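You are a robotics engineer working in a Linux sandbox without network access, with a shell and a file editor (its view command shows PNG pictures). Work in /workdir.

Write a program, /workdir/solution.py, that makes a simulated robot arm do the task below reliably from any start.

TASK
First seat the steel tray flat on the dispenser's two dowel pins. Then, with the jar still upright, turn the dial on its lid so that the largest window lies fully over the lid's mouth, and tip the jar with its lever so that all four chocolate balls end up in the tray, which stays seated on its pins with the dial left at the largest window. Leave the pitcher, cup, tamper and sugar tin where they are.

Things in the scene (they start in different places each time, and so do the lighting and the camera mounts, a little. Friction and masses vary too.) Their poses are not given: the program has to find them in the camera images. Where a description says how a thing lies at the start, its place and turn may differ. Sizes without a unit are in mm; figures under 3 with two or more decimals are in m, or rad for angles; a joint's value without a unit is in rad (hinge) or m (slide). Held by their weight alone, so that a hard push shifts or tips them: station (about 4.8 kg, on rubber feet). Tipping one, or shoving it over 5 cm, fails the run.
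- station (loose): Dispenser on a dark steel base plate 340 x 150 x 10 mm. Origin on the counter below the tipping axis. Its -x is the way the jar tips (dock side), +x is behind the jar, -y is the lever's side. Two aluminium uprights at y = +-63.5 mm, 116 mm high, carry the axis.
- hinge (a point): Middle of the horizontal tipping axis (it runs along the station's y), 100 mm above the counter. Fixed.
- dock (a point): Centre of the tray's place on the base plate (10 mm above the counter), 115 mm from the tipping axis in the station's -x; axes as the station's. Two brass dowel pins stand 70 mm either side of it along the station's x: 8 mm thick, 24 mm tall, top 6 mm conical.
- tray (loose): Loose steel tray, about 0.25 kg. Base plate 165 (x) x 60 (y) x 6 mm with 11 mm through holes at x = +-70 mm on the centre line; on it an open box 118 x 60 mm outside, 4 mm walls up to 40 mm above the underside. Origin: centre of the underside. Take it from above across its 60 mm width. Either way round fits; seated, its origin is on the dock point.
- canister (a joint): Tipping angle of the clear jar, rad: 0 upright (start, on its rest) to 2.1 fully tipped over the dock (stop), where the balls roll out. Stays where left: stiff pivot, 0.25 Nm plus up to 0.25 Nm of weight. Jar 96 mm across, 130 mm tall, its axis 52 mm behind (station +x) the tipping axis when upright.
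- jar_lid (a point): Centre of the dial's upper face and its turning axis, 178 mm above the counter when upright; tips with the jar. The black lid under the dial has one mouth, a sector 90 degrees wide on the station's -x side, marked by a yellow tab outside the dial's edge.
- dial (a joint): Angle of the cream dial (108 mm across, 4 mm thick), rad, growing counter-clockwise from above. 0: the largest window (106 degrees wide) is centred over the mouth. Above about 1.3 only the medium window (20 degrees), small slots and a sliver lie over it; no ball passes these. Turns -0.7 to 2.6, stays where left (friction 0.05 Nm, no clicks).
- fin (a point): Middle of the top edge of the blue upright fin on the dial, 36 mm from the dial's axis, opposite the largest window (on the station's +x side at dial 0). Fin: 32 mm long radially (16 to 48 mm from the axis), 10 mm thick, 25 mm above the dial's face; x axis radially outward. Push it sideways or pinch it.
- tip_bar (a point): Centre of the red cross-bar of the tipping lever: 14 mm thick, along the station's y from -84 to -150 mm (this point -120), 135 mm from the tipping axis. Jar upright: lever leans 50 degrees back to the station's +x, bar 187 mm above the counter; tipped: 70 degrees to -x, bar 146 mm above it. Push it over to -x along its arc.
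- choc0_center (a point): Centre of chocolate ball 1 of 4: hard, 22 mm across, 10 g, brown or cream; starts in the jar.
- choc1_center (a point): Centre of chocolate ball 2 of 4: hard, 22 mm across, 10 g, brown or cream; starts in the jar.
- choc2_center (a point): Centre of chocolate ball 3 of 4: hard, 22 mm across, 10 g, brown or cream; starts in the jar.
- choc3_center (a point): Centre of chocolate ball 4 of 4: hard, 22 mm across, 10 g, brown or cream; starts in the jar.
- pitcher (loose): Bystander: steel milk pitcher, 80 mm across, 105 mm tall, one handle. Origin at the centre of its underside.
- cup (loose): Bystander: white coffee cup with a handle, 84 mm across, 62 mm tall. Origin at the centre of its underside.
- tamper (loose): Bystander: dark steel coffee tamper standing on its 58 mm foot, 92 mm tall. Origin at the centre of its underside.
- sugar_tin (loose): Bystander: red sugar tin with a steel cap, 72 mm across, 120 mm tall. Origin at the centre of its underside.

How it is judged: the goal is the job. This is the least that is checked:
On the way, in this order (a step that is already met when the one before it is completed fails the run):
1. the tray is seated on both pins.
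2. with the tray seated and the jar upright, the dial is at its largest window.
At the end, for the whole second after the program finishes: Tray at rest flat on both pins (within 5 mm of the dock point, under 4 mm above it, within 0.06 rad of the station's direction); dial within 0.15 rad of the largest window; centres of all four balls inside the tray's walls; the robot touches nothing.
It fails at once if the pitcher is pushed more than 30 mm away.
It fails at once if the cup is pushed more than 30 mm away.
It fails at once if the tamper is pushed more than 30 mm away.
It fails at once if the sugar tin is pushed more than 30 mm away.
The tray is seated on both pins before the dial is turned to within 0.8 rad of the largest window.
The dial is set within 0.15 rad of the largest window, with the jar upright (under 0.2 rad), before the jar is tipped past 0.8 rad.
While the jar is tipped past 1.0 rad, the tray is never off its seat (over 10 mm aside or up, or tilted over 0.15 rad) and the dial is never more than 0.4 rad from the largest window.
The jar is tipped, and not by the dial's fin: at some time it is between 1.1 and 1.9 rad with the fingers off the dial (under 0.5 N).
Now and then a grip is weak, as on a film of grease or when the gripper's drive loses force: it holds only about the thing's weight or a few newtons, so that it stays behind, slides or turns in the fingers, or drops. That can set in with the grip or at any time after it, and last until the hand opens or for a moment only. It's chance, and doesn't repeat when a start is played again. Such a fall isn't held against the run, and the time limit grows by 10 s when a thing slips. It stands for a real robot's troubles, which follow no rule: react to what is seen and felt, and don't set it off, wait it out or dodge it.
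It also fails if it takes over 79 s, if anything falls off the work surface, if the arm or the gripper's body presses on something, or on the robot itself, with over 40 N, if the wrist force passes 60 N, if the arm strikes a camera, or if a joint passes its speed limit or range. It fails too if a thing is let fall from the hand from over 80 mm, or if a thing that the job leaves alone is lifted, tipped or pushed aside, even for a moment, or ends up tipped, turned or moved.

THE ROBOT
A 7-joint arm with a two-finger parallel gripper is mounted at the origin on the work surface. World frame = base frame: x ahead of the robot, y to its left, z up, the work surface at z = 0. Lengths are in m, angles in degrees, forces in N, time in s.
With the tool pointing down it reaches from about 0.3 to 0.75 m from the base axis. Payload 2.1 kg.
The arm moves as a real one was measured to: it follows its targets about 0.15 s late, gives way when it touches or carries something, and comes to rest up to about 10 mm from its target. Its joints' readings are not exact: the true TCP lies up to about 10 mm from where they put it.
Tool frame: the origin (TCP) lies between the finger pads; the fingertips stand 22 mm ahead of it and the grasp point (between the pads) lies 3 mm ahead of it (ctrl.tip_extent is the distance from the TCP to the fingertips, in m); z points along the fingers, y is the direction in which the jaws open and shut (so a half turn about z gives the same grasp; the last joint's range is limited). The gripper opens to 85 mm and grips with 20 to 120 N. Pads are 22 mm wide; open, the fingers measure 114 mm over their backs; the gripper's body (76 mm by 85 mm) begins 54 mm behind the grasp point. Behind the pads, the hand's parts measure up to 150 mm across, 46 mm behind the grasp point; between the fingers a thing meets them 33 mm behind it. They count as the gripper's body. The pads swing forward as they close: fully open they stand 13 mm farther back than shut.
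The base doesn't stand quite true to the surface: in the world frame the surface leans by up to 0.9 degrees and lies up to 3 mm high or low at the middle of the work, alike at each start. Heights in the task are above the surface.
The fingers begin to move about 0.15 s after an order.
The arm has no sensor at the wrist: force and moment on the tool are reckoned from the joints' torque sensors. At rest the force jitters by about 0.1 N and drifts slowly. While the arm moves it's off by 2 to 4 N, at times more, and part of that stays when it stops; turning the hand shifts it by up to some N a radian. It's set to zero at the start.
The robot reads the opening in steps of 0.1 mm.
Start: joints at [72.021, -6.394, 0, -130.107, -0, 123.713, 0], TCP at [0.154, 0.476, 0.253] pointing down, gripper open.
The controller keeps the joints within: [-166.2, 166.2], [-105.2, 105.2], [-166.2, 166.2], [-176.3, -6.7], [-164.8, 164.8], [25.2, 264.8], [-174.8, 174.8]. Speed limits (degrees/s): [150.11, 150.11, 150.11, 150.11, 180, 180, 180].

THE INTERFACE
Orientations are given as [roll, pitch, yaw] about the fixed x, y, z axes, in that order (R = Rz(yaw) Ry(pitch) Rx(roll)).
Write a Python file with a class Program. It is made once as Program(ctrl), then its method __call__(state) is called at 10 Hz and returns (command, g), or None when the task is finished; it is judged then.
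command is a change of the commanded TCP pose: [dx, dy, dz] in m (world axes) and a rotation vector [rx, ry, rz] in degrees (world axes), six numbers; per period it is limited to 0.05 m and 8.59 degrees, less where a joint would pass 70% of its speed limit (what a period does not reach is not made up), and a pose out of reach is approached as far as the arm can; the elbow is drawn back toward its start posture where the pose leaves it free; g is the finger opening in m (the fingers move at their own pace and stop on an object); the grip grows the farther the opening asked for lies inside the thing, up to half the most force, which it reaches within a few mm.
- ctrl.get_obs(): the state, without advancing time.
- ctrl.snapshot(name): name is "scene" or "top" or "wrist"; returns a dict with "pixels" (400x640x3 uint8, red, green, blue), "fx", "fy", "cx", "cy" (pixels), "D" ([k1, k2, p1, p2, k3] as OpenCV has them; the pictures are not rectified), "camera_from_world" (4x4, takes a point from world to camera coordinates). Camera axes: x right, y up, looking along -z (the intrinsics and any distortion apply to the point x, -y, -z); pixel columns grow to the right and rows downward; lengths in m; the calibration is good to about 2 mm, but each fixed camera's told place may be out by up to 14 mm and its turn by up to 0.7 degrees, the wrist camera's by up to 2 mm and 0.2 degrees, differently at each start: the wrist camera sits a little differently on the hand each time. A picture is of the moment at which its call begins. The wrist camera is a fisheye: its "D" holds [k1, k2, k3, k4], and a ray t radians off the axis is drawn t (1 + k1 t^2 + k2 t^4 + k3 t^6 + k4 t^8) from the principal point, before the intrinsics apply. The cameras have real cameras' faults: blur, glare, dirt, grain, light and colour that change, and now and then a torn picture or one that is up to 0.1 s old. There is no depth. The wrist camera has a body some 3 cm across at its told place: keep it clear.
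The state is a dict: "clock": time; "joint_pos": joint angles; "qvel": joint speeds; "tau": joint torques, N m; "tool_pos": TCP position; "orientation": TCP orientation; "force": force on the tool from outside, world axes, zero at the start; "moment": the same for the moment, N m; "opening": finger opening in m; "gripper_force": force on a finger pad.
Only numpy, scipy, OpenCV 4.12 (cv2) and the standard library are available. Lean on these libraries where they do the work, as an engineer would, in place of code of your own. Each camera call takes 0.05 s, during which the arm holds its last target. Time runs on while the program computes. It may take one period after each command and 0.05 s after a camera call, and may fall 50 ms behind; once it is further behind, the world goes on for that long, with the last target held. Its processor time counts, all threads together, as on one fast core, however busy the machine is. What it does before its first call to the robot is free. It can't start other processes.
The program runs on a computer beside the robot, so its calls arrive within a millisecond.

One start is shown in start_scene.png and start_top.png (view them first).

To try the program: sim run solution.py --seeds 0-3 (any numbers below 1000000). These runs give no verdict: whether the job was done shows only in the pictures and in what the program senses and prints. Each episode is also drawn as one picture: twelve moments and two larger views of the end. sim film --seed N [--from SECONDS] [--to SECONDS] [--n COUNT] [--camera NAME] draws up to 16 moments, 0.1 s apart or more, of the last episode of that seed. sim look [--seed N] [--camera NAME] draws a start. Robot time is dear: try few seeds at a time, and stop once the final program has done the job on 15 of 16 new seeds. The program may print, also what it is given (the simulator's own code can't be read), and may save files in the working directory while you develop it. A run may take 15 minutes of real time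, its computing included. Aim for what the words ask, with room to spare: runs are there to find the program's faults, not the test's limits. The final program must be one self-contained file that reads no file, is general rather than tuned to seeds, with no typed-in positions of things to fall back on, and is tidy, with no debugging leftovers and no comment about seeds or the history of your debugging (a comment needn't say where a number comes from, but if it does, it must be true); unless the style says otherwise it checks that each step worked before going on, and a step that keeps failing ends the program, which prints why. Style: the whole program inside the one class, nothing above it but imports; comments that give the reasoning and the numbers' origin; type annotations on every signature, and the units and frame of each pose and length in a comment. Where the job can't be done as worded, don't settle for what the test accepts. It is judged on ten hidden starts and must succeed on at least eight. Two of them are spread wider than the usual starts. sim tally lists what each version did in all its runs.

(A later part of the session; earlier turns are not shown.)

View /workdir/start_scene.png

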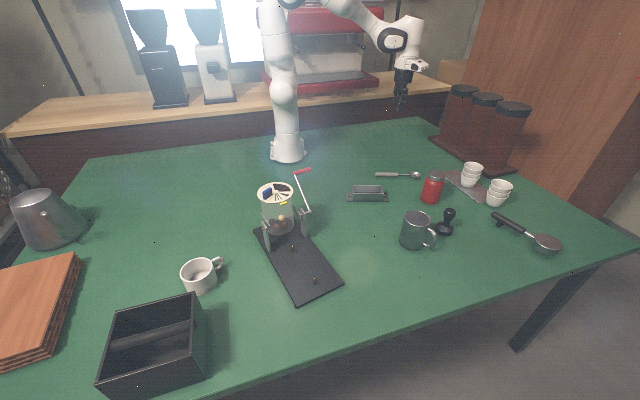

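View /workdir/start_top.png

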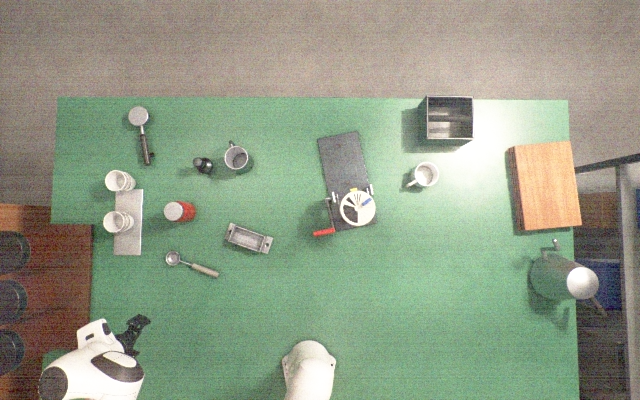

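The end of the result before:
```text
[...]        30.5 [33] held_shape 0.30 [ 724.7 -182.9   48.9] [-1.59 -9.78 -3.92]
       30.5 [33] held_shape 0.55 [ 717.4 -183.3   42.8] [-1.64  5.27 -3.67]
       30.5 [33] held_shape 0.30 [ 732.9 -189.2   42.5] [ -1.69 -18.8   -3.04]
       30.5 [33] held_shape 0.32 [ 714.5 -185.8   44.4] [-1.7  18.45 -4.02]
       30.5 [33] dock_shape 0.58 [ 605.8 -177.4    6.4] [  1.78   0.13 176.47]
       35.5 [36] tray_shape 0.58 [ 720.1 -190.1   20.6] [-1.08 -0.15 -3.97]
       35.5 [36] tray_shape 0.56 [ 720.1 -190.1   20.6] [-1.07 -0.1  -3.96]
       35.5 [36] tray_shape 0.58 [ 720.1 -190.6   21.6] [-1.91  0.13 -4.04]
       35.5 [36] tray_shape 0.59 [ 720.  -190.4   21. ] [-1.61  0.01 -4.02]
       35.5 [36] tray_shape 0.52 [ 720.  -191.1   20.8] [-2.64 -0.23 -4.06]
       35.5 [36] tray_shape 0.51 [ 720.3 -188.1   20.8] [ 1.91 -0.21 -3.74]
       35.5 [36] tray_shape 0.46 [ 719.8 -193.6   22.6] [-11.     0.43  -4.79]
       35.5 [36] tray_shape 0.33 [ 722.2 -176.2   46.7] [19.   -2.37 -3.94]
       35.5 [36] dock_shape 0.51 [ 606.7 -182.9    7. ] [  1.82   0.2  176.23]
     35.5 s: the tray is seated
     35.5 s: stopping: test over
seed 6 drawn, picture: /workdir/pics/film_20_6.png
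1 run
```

```bash
cd /workdir && md5sum solution.py && sim run solution.py --seeds 100-107
```

```text
5fc3abaca925b01ddb0deae86f053065  solution.py
seed 100: ran (72.01 s, 0.76 s of it while the program computed)
  peaks (forces smoothed over 0.04 s; joint_speed as a share of its limit): {'wrist_N': 19.95, 'joint_speed': 0.45}
  printed:
     24.6 s: the tray is seated
     36.6 s: the dial is at -0.007 rad
     52.5 s: 3 of 4 balls are in the tray
     70.6 s: 4 of 4 balls are in the tray
     70.6 s: done
seed 101: ran (52.13 s, 0.78 s of it while the program computed)
  peaks (forces smoothed over 0.04 s; joint_speed as a share of its limit): {'wrist_N': 15.76, 'joint_speed': 0.46}
  printed:
     25.4 s: the tray is seated
     35.8 s: the dial is at 0.020 rad
     50.7 s: 4 of 4 balls are in the tray
     50.7 s: done
seed 102: ran (50.33 s, 0.78 s of it while the program computed)
  peaks (forces smoothed over 0.04 s; joint_speed as a share of its limit): {'wrist_N': 16.0, 'joint_speed': 0.44}
  printed:
     23.0 s: the tray is seated
     34.1 s: the dial is at 0.040 rad
     48.9 s: 4 of 4 balls are in the tray
     48.9 s: done
seed 103: ran (50.43 s, 0.68 s of it while the program computed)
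  peaks (forces smoothed over 0.04 s; joint_speed as a share of its limit): {'wrist_N': 13.99, 'joint_speed': 0.63}
  printed:
     23.4 s: the tray is seated
     33.8 s: the dial is at 0.013 rad
     49.0 s: 4 of 4 balls are in the tray
     49.0 s: done
seed 104: ran (51.2 s, 0.35 s of it while the program computed)
  peaks (forces smoothed over 0.04 s; joint_speed as a share of its limit): {'wrist_N': 15.25, 'joint_speed': 0.59}
  printed:
     24.5 s: the tray is seated
     34.9 s: the dial is at 0.014 rad
     49.7 s: 4 of 4 balls are in the tray
     49.7 s: done
seed 105: ran (56.14 s, 0.74 s of it while the program computed)
  peaks (forces smoothed over 0.04 s; joint_speed as a share of its limit): {'wrist_N': 13.65, 'joint_speed': 0.63}
  printed:
      7.9 s: sliding the tray clear of its neighbour
     29.2 s: the tray is seated
     40.0 s: the dial is at 0.042 rad
     54.7 s: 4 of 4 balls are in the tray
     54.7 s: done
seed 106: ran (51.15 s, 0.6 s of it while the program computed)
  peaks (forces smoothed over 0.04 s; joint_speed as a share of its limit): {'wrist_N': 12.25, 'joint_speed': 0.53}
  printed:
     25.3 s: the tray is seated
     34.9 s: the dial is at 0.029 rad
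     49.7 s: 4 of 4 balls are in the tray
     49.7 s: done
seed 107: ran (49.69 s, 0.64 s of it while the program computed)
  peaks (forces smoothed over 0.04 s; joint_speed as a share of its limit): {'wrist_N': 15.39, 'joint_speed': 0.56}
  printed:
     22.6 s: the tray is seated
     33.2 s: the dial is at 0.024 rad
     48.2 s: 4 of 4 balls are in the tray
     48.2 s: done
seed 100 drawn, picture: /workdir/pics/film_28_100.png
seed 101 drawn, picture: /workdir/pics/film_28_101.png
seed 102 drawn, picture: /workdir/pics/film_28_102.png
seed 103 drawn, picture: /workdir/pics/film_28_103.png
seed 104 drawn, picture: /workdir/pics/film_28_104.png
seed 105 drawn, picture: /workdir/pics/film_28_105.png
seed 106 drawn, picture: /workdir/pics/film_28_106.png
seed 107 drawn, picture: /workdir/pics/film_28_107.png
8 run
```

View /workdir/pics/film_28_100.png

```bash
cd /workdir && sim film --seed 100 --from 43 --to 54 --n 12 --camera wrist
```

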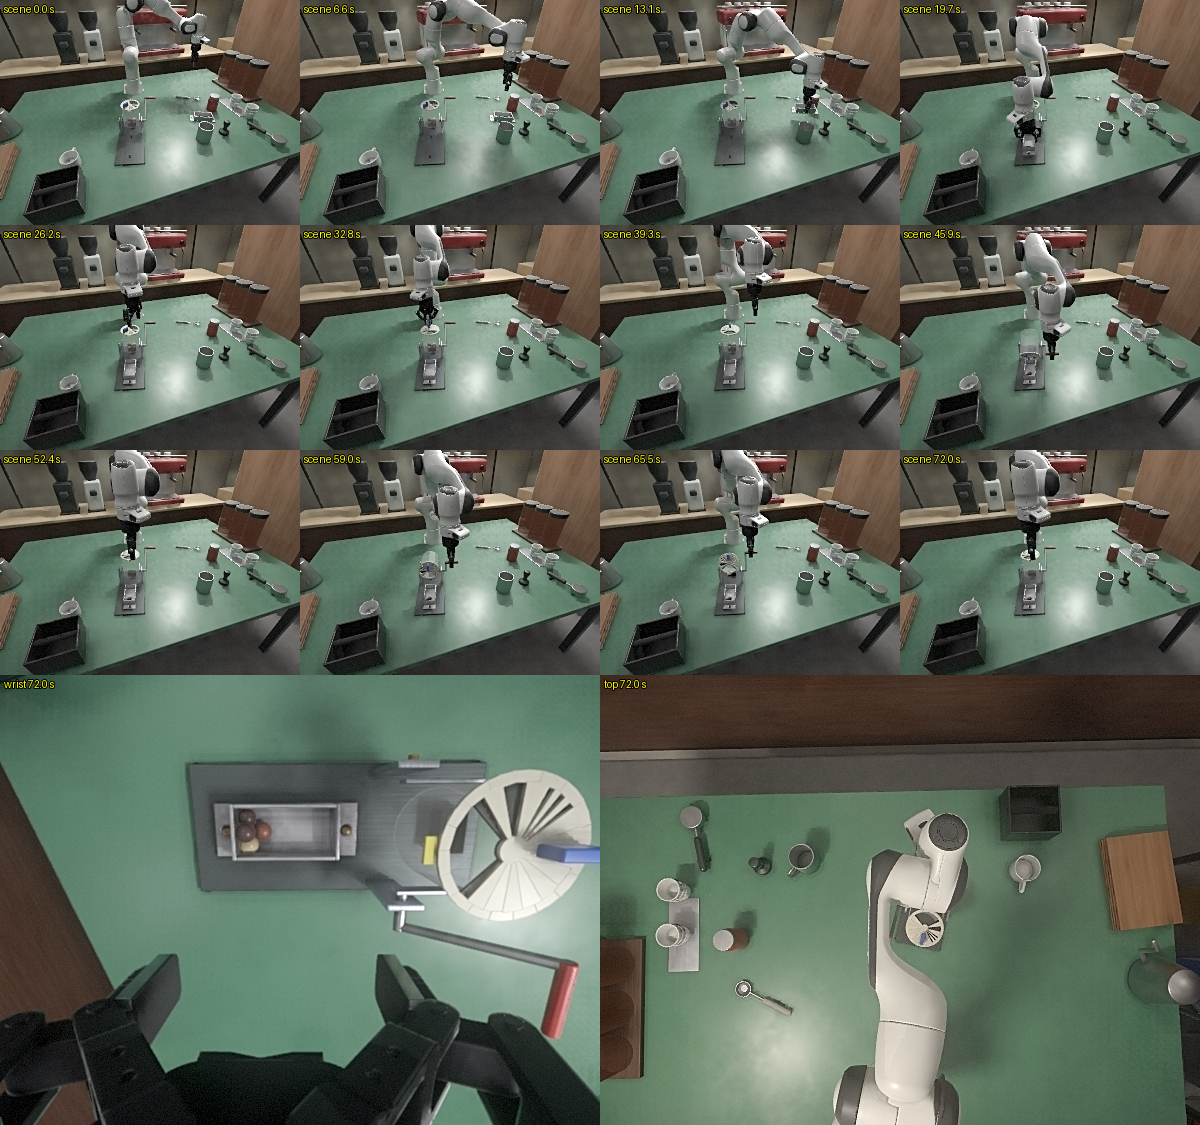

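```text
picture: /workdir/pics/part_1_100.png
```

View /workdir/pics/part_1_100.png

```bash
cd /workdir && cat > ends.py <<'E'
import cv2,sys,glob,numpy as np
I=[]
for f in sorted(glob.glob(sys.argv[1])):
    a=cv2.imread(f); c=cv2.resize(a[725:945,160:600],None,fx=1.7,fy=1.7,interpolation=cv2.INTER_CUBIC)
    cv2.putText(c,f[-7:-4],(5,25),0,.8,(0,255,255),2); I.append(c)
while len(I)%2: I.append(I[0]*0)
cv2.imwrite('m.png',np.vstack([np.hstack(I[i:i+2]) for i in range(0,len(I),2)]))
E
python3 ends.py 'pics/film_28_*'
```

View /workdir/m.png

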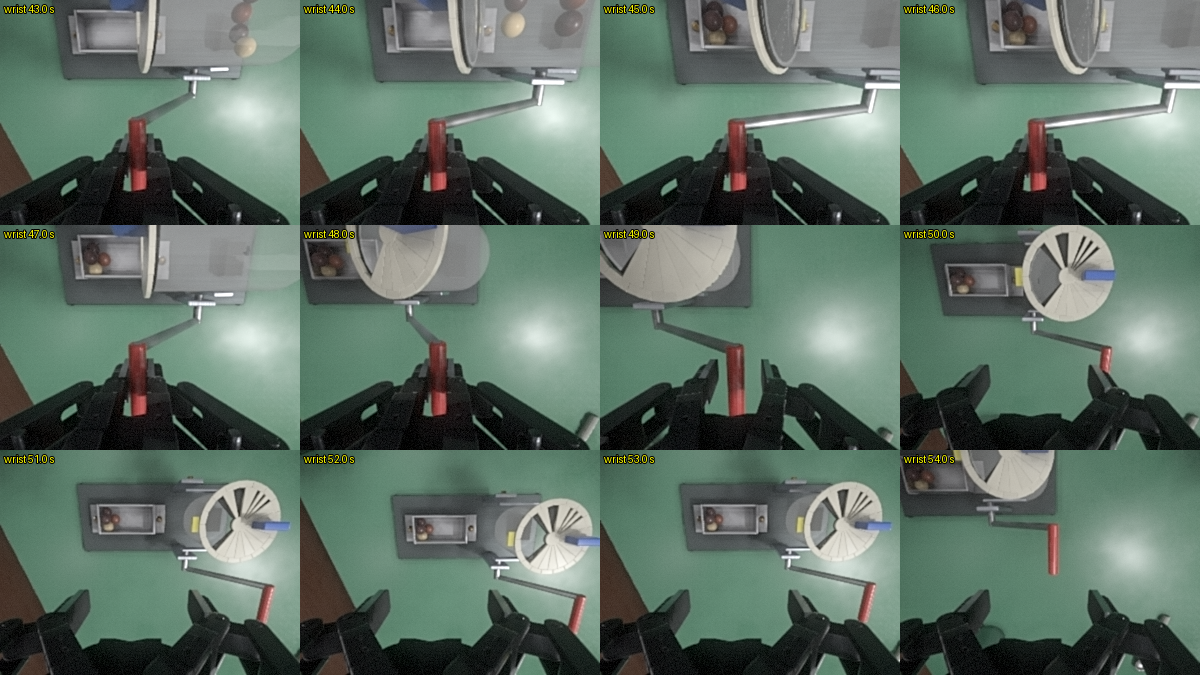

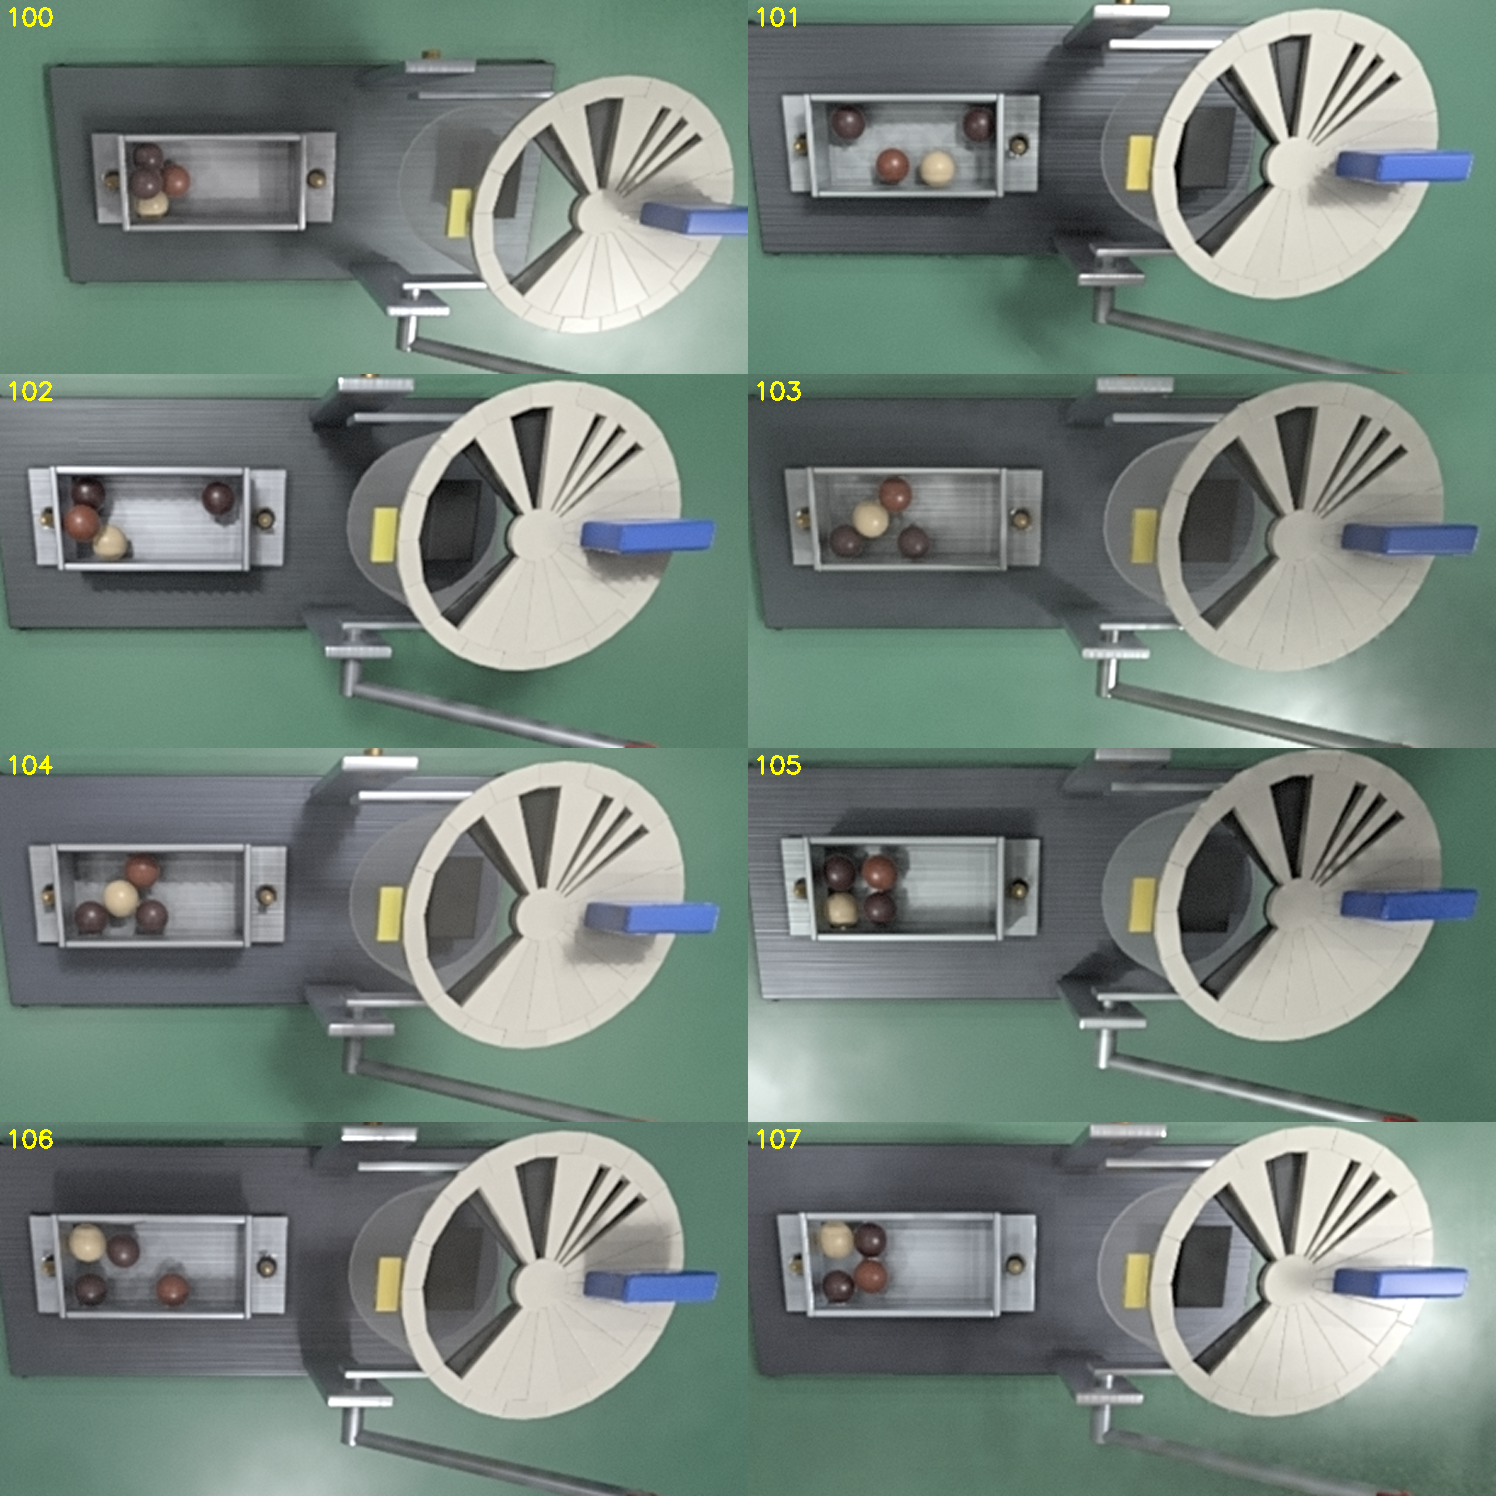

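```bash
cd /workdir && sim run solution.py --seeds 108-115; f=$(ls -t pics/film_*_115.png | head -1); python3 ends.py "${f%_115.png}_*"
```

View /workdir/m.png

```text
seed 108: ran (60.5 s, 0.9 s of it while the program computed)
  peaks (forces smoothed over 0.04 s; joint_speed as a share of its limit): {'wrist_N': 13.86, 'joint_speed': 0.5}
  printed:
      9.6 s: sliding the tray clear of its neighbour
     34.8 s: the tray is seated
     44.4 s: the dial is at -0.009 rad
     59.0 s: 4 of 4 balls are in the tray
     59.0 s: done
seed 109: ran (49.52 s, 0.37 s of it while the program computed)
  peaks (forces smoothed over 0.04 s; joint_speed as a share of its limit): {'wrist_N': 14.51, 'joint_speed': 0.45}
  printed:
     22.9 s: the tray is seated
     33.3 s: the dial is at 0.038 rad
     48.1 s: 4 of 4 balls are in the tray
     48.1 s: done
seed 110: ran (55.34 s, 0.64 s of it while the program computed)
  peaks (forces smoothed over 0.04 s; joint_speed as a share of its limit): {'wrist_N': 13.36, 'joint_speed': 0.46}
  printed:
      6.4 s: sliding the tray clear of its neighbour
     28.3 s: the tray is seated
     39.1 s: the dial is at 0.007 rad
     53.8 s: 4 of 4 balls are in the tray
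     53.8 s: done
seed 111: ran (55.72 s, 0.57 s of it while the program computed)
  peaks (forces smoothed over 0.04 s; joint_speed as a share of its limit): {'wrist_N': 15.61, 'joint_speed': 0.45}
  printed:
     23.3 s: the tray is seated
     38.9 s: the dial is at -0.004 rad
     54.2 s: 4 of 4 balls are in the tray
     54.2 s: done
seed 112: ran (49.33 s, 0.78 s of it while the program computed)
  peaks (forces smoothed over 0.04 s; joint_speed as a share of its limit): {'wrist_N': 14.95, 'joint_speed': 0.48}
  printed:
     23.7 s: the tray is seated
     33.4 s: the dial is at 0.031 rad
     47.9 s: 4 of 4 balls are in the tray
     47.9 s: done
seed 113: ran (52.27 s, 0.82 s of it while the program computed)
  peaks (forces smoothed over 0.04 s; joint_speed as a share of its limit): {'wrist_N': 15.62, 'joint_speed': 0.58}
  printed:
     24.4 s: the tray is seated
     35.6 s: the dial is at 0.059 rad
     50.8 s: 4 of 4 balls are in the tray
     50.8 s: done
seed 114: ran (70.02 s, 0.57 s of it while the program computed)
  peaks (forces smoothed over 0.04 s; joint_speed as a share of its limit): {'wrist_N': 20.76, 'joint_speed': 0.58}
  printed:
     23.9 s: the tray is seated
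     34.6 s: the dial is at 0.021 rad
     50.7 s: 3 of 4 balls are in the tray
     68.5 s: 3 of 4 balls are in the tray
     68.5 s: stopping: not all of the balls are seen in the tray
seed 115: ran (50.56 s, 0.81 s of it while the program computed)
  peaks (forces smoothed over 0.04 s; joint_speed as a share of its limit): {'wrist_N': 16.23, 'joint_speed': 0.64}
  printed:
     23.8 s: the tray is seated
     34.1 s: the dial is at 0.056 rad
     49.1 s: 4 of 4 balls are in the tray
     49.1 s: done
seed 108 drawn, picture: /workdir/pics/film_36_108.png
seed 109 drawn, picture: /workdir/pics/film_36_109.png
seed 110 drawn, picture: /workdir/pics/film_36_110.png
seed 111 drawn, picture: /workdir/pics/film_36_111.png
seed 112 drawn, picture: /workdir/pics/film_36_112.png
seed 113 drawn, picture: /workdir/pics/film_36_113.png
seed 114 drawn, picture: /workdir/pics/film_36_114.png
seed 115 drawn, picture: /workdir/pics/film_36_115.png
8 run
```

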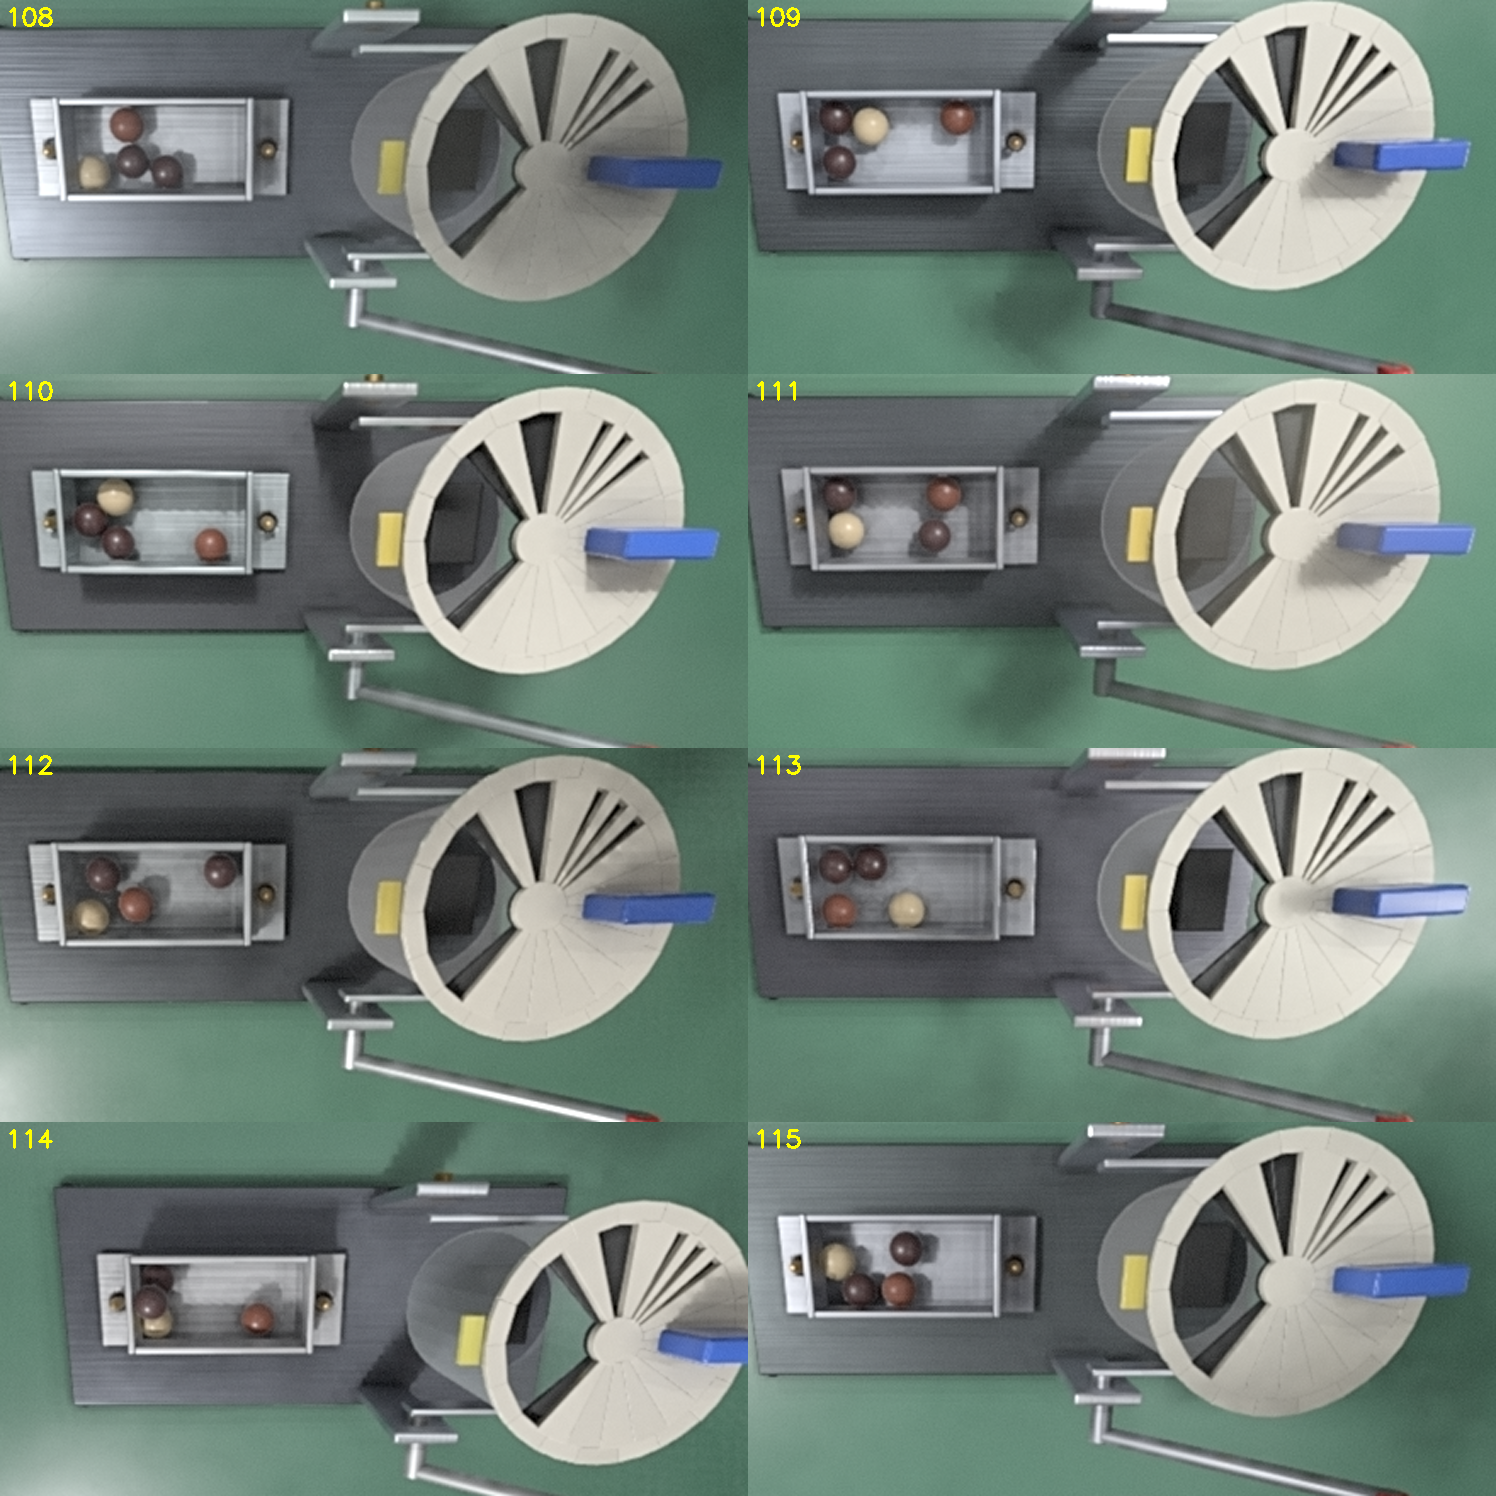

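```bash
cd /workdir && for s in $(seq 100 115); do sim film --seed $s --n 2 --camera top; done; sim tally; md5sum solution.py; python3 -c "
import cv2,glob;print(cv2.imread(sorted(glob.glob('pics/part_*_105.png'))[-1]).shape)"
```

```text
picture: /workdir/pics/part_2_100.png
picture: /workdir/pics/part_3_101.png
picture: /workdir/pics/part_4_102.png
picture: /workdir/pics/part_5_103.png
picture: /workdir/pics/part_6_104.png
picture: /workdir/pics/part_7_105.png
picture: /workdir/pics/part_8_106.png
picture: /workdir/pics/part_9_107.png
picture: /workdir/pics/part_10_108.png
picture: /workdir/pics/part_11_109.png
picture: /workdir/pics/part_12_110.png
picture: /workdir/pics/part_13_111.png
picture: /workdir/pics/part_14_112.png
picture: /workdir/pics/part_15_113.png
picture: /workdir/pics/part_16_114.png
picture: /workdir/pics/part_17_115.png
version 1, probe.py: 1 runs, on seeds 0; peak wrist force 1 N, highest fall 0 mm, largest shift of a thing to be left alone 0 mm
version 2, dev.py: 1 runs, on seeds 3; peak wrist force 17 N, highest fall 0 mm, largest shift of a thing to be left alone 0 mm
version 3, probe2.py: 1 runs, on seeds 3; peak wrist force 2 N, highest fall 0 mm, largest shift of a thing to be left alone 0 mm
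version 4, dev.py: 1 runs, on seeds 3; peak wrist force 16 N, highest fall 97 mm, largest shift of a thing to be left alone 0 mm
version 5, dev.py: 4 runs, on seeds 7,11,34,38; peak wrist force 18 N, highest fall 100 mm, largest shift of a thing to be left alone 1 mm
version 6, dev.py: 8 runs, on seeds 0-2,5,9,13,32,38; peak wrist force 24 N, highest fall 118 mm, largest shift of a thing to be left alone 0 mm
version 7, drop_a.py: 1 runs, on seeds 4; peak wrist force 13 N, highest fall 40 mm, largest shift of a thing to be left alone 0 mm
version 8, drop_b.py: 1 runs, on seeds 6; peak wrist force 15 N, highest fall 7 mm, largest shift of a thing to be left alone 0 mm
version 9, drop_c.py: 1 runs, on seeds 8; peak wrist force 8 N, highest fall 8 mm, largest shift of a thing to be left alone 0 mm
version 10, drop_b2.py: 1 runs, on seeds 6; peak wrist force 11 N, highest fall 9 mm, largest shift of a thing to be left alone 0 mm
version 11, solution.py as it stands: 16 runs, on seeds 100-115; peak wrist force 21 N, highest fall 115 mm, largest shift of a thing to be left alone 0 mm
5fc3abaca925b01ddb0deae86f053065  solution.py
(450, 1200, 3)
```

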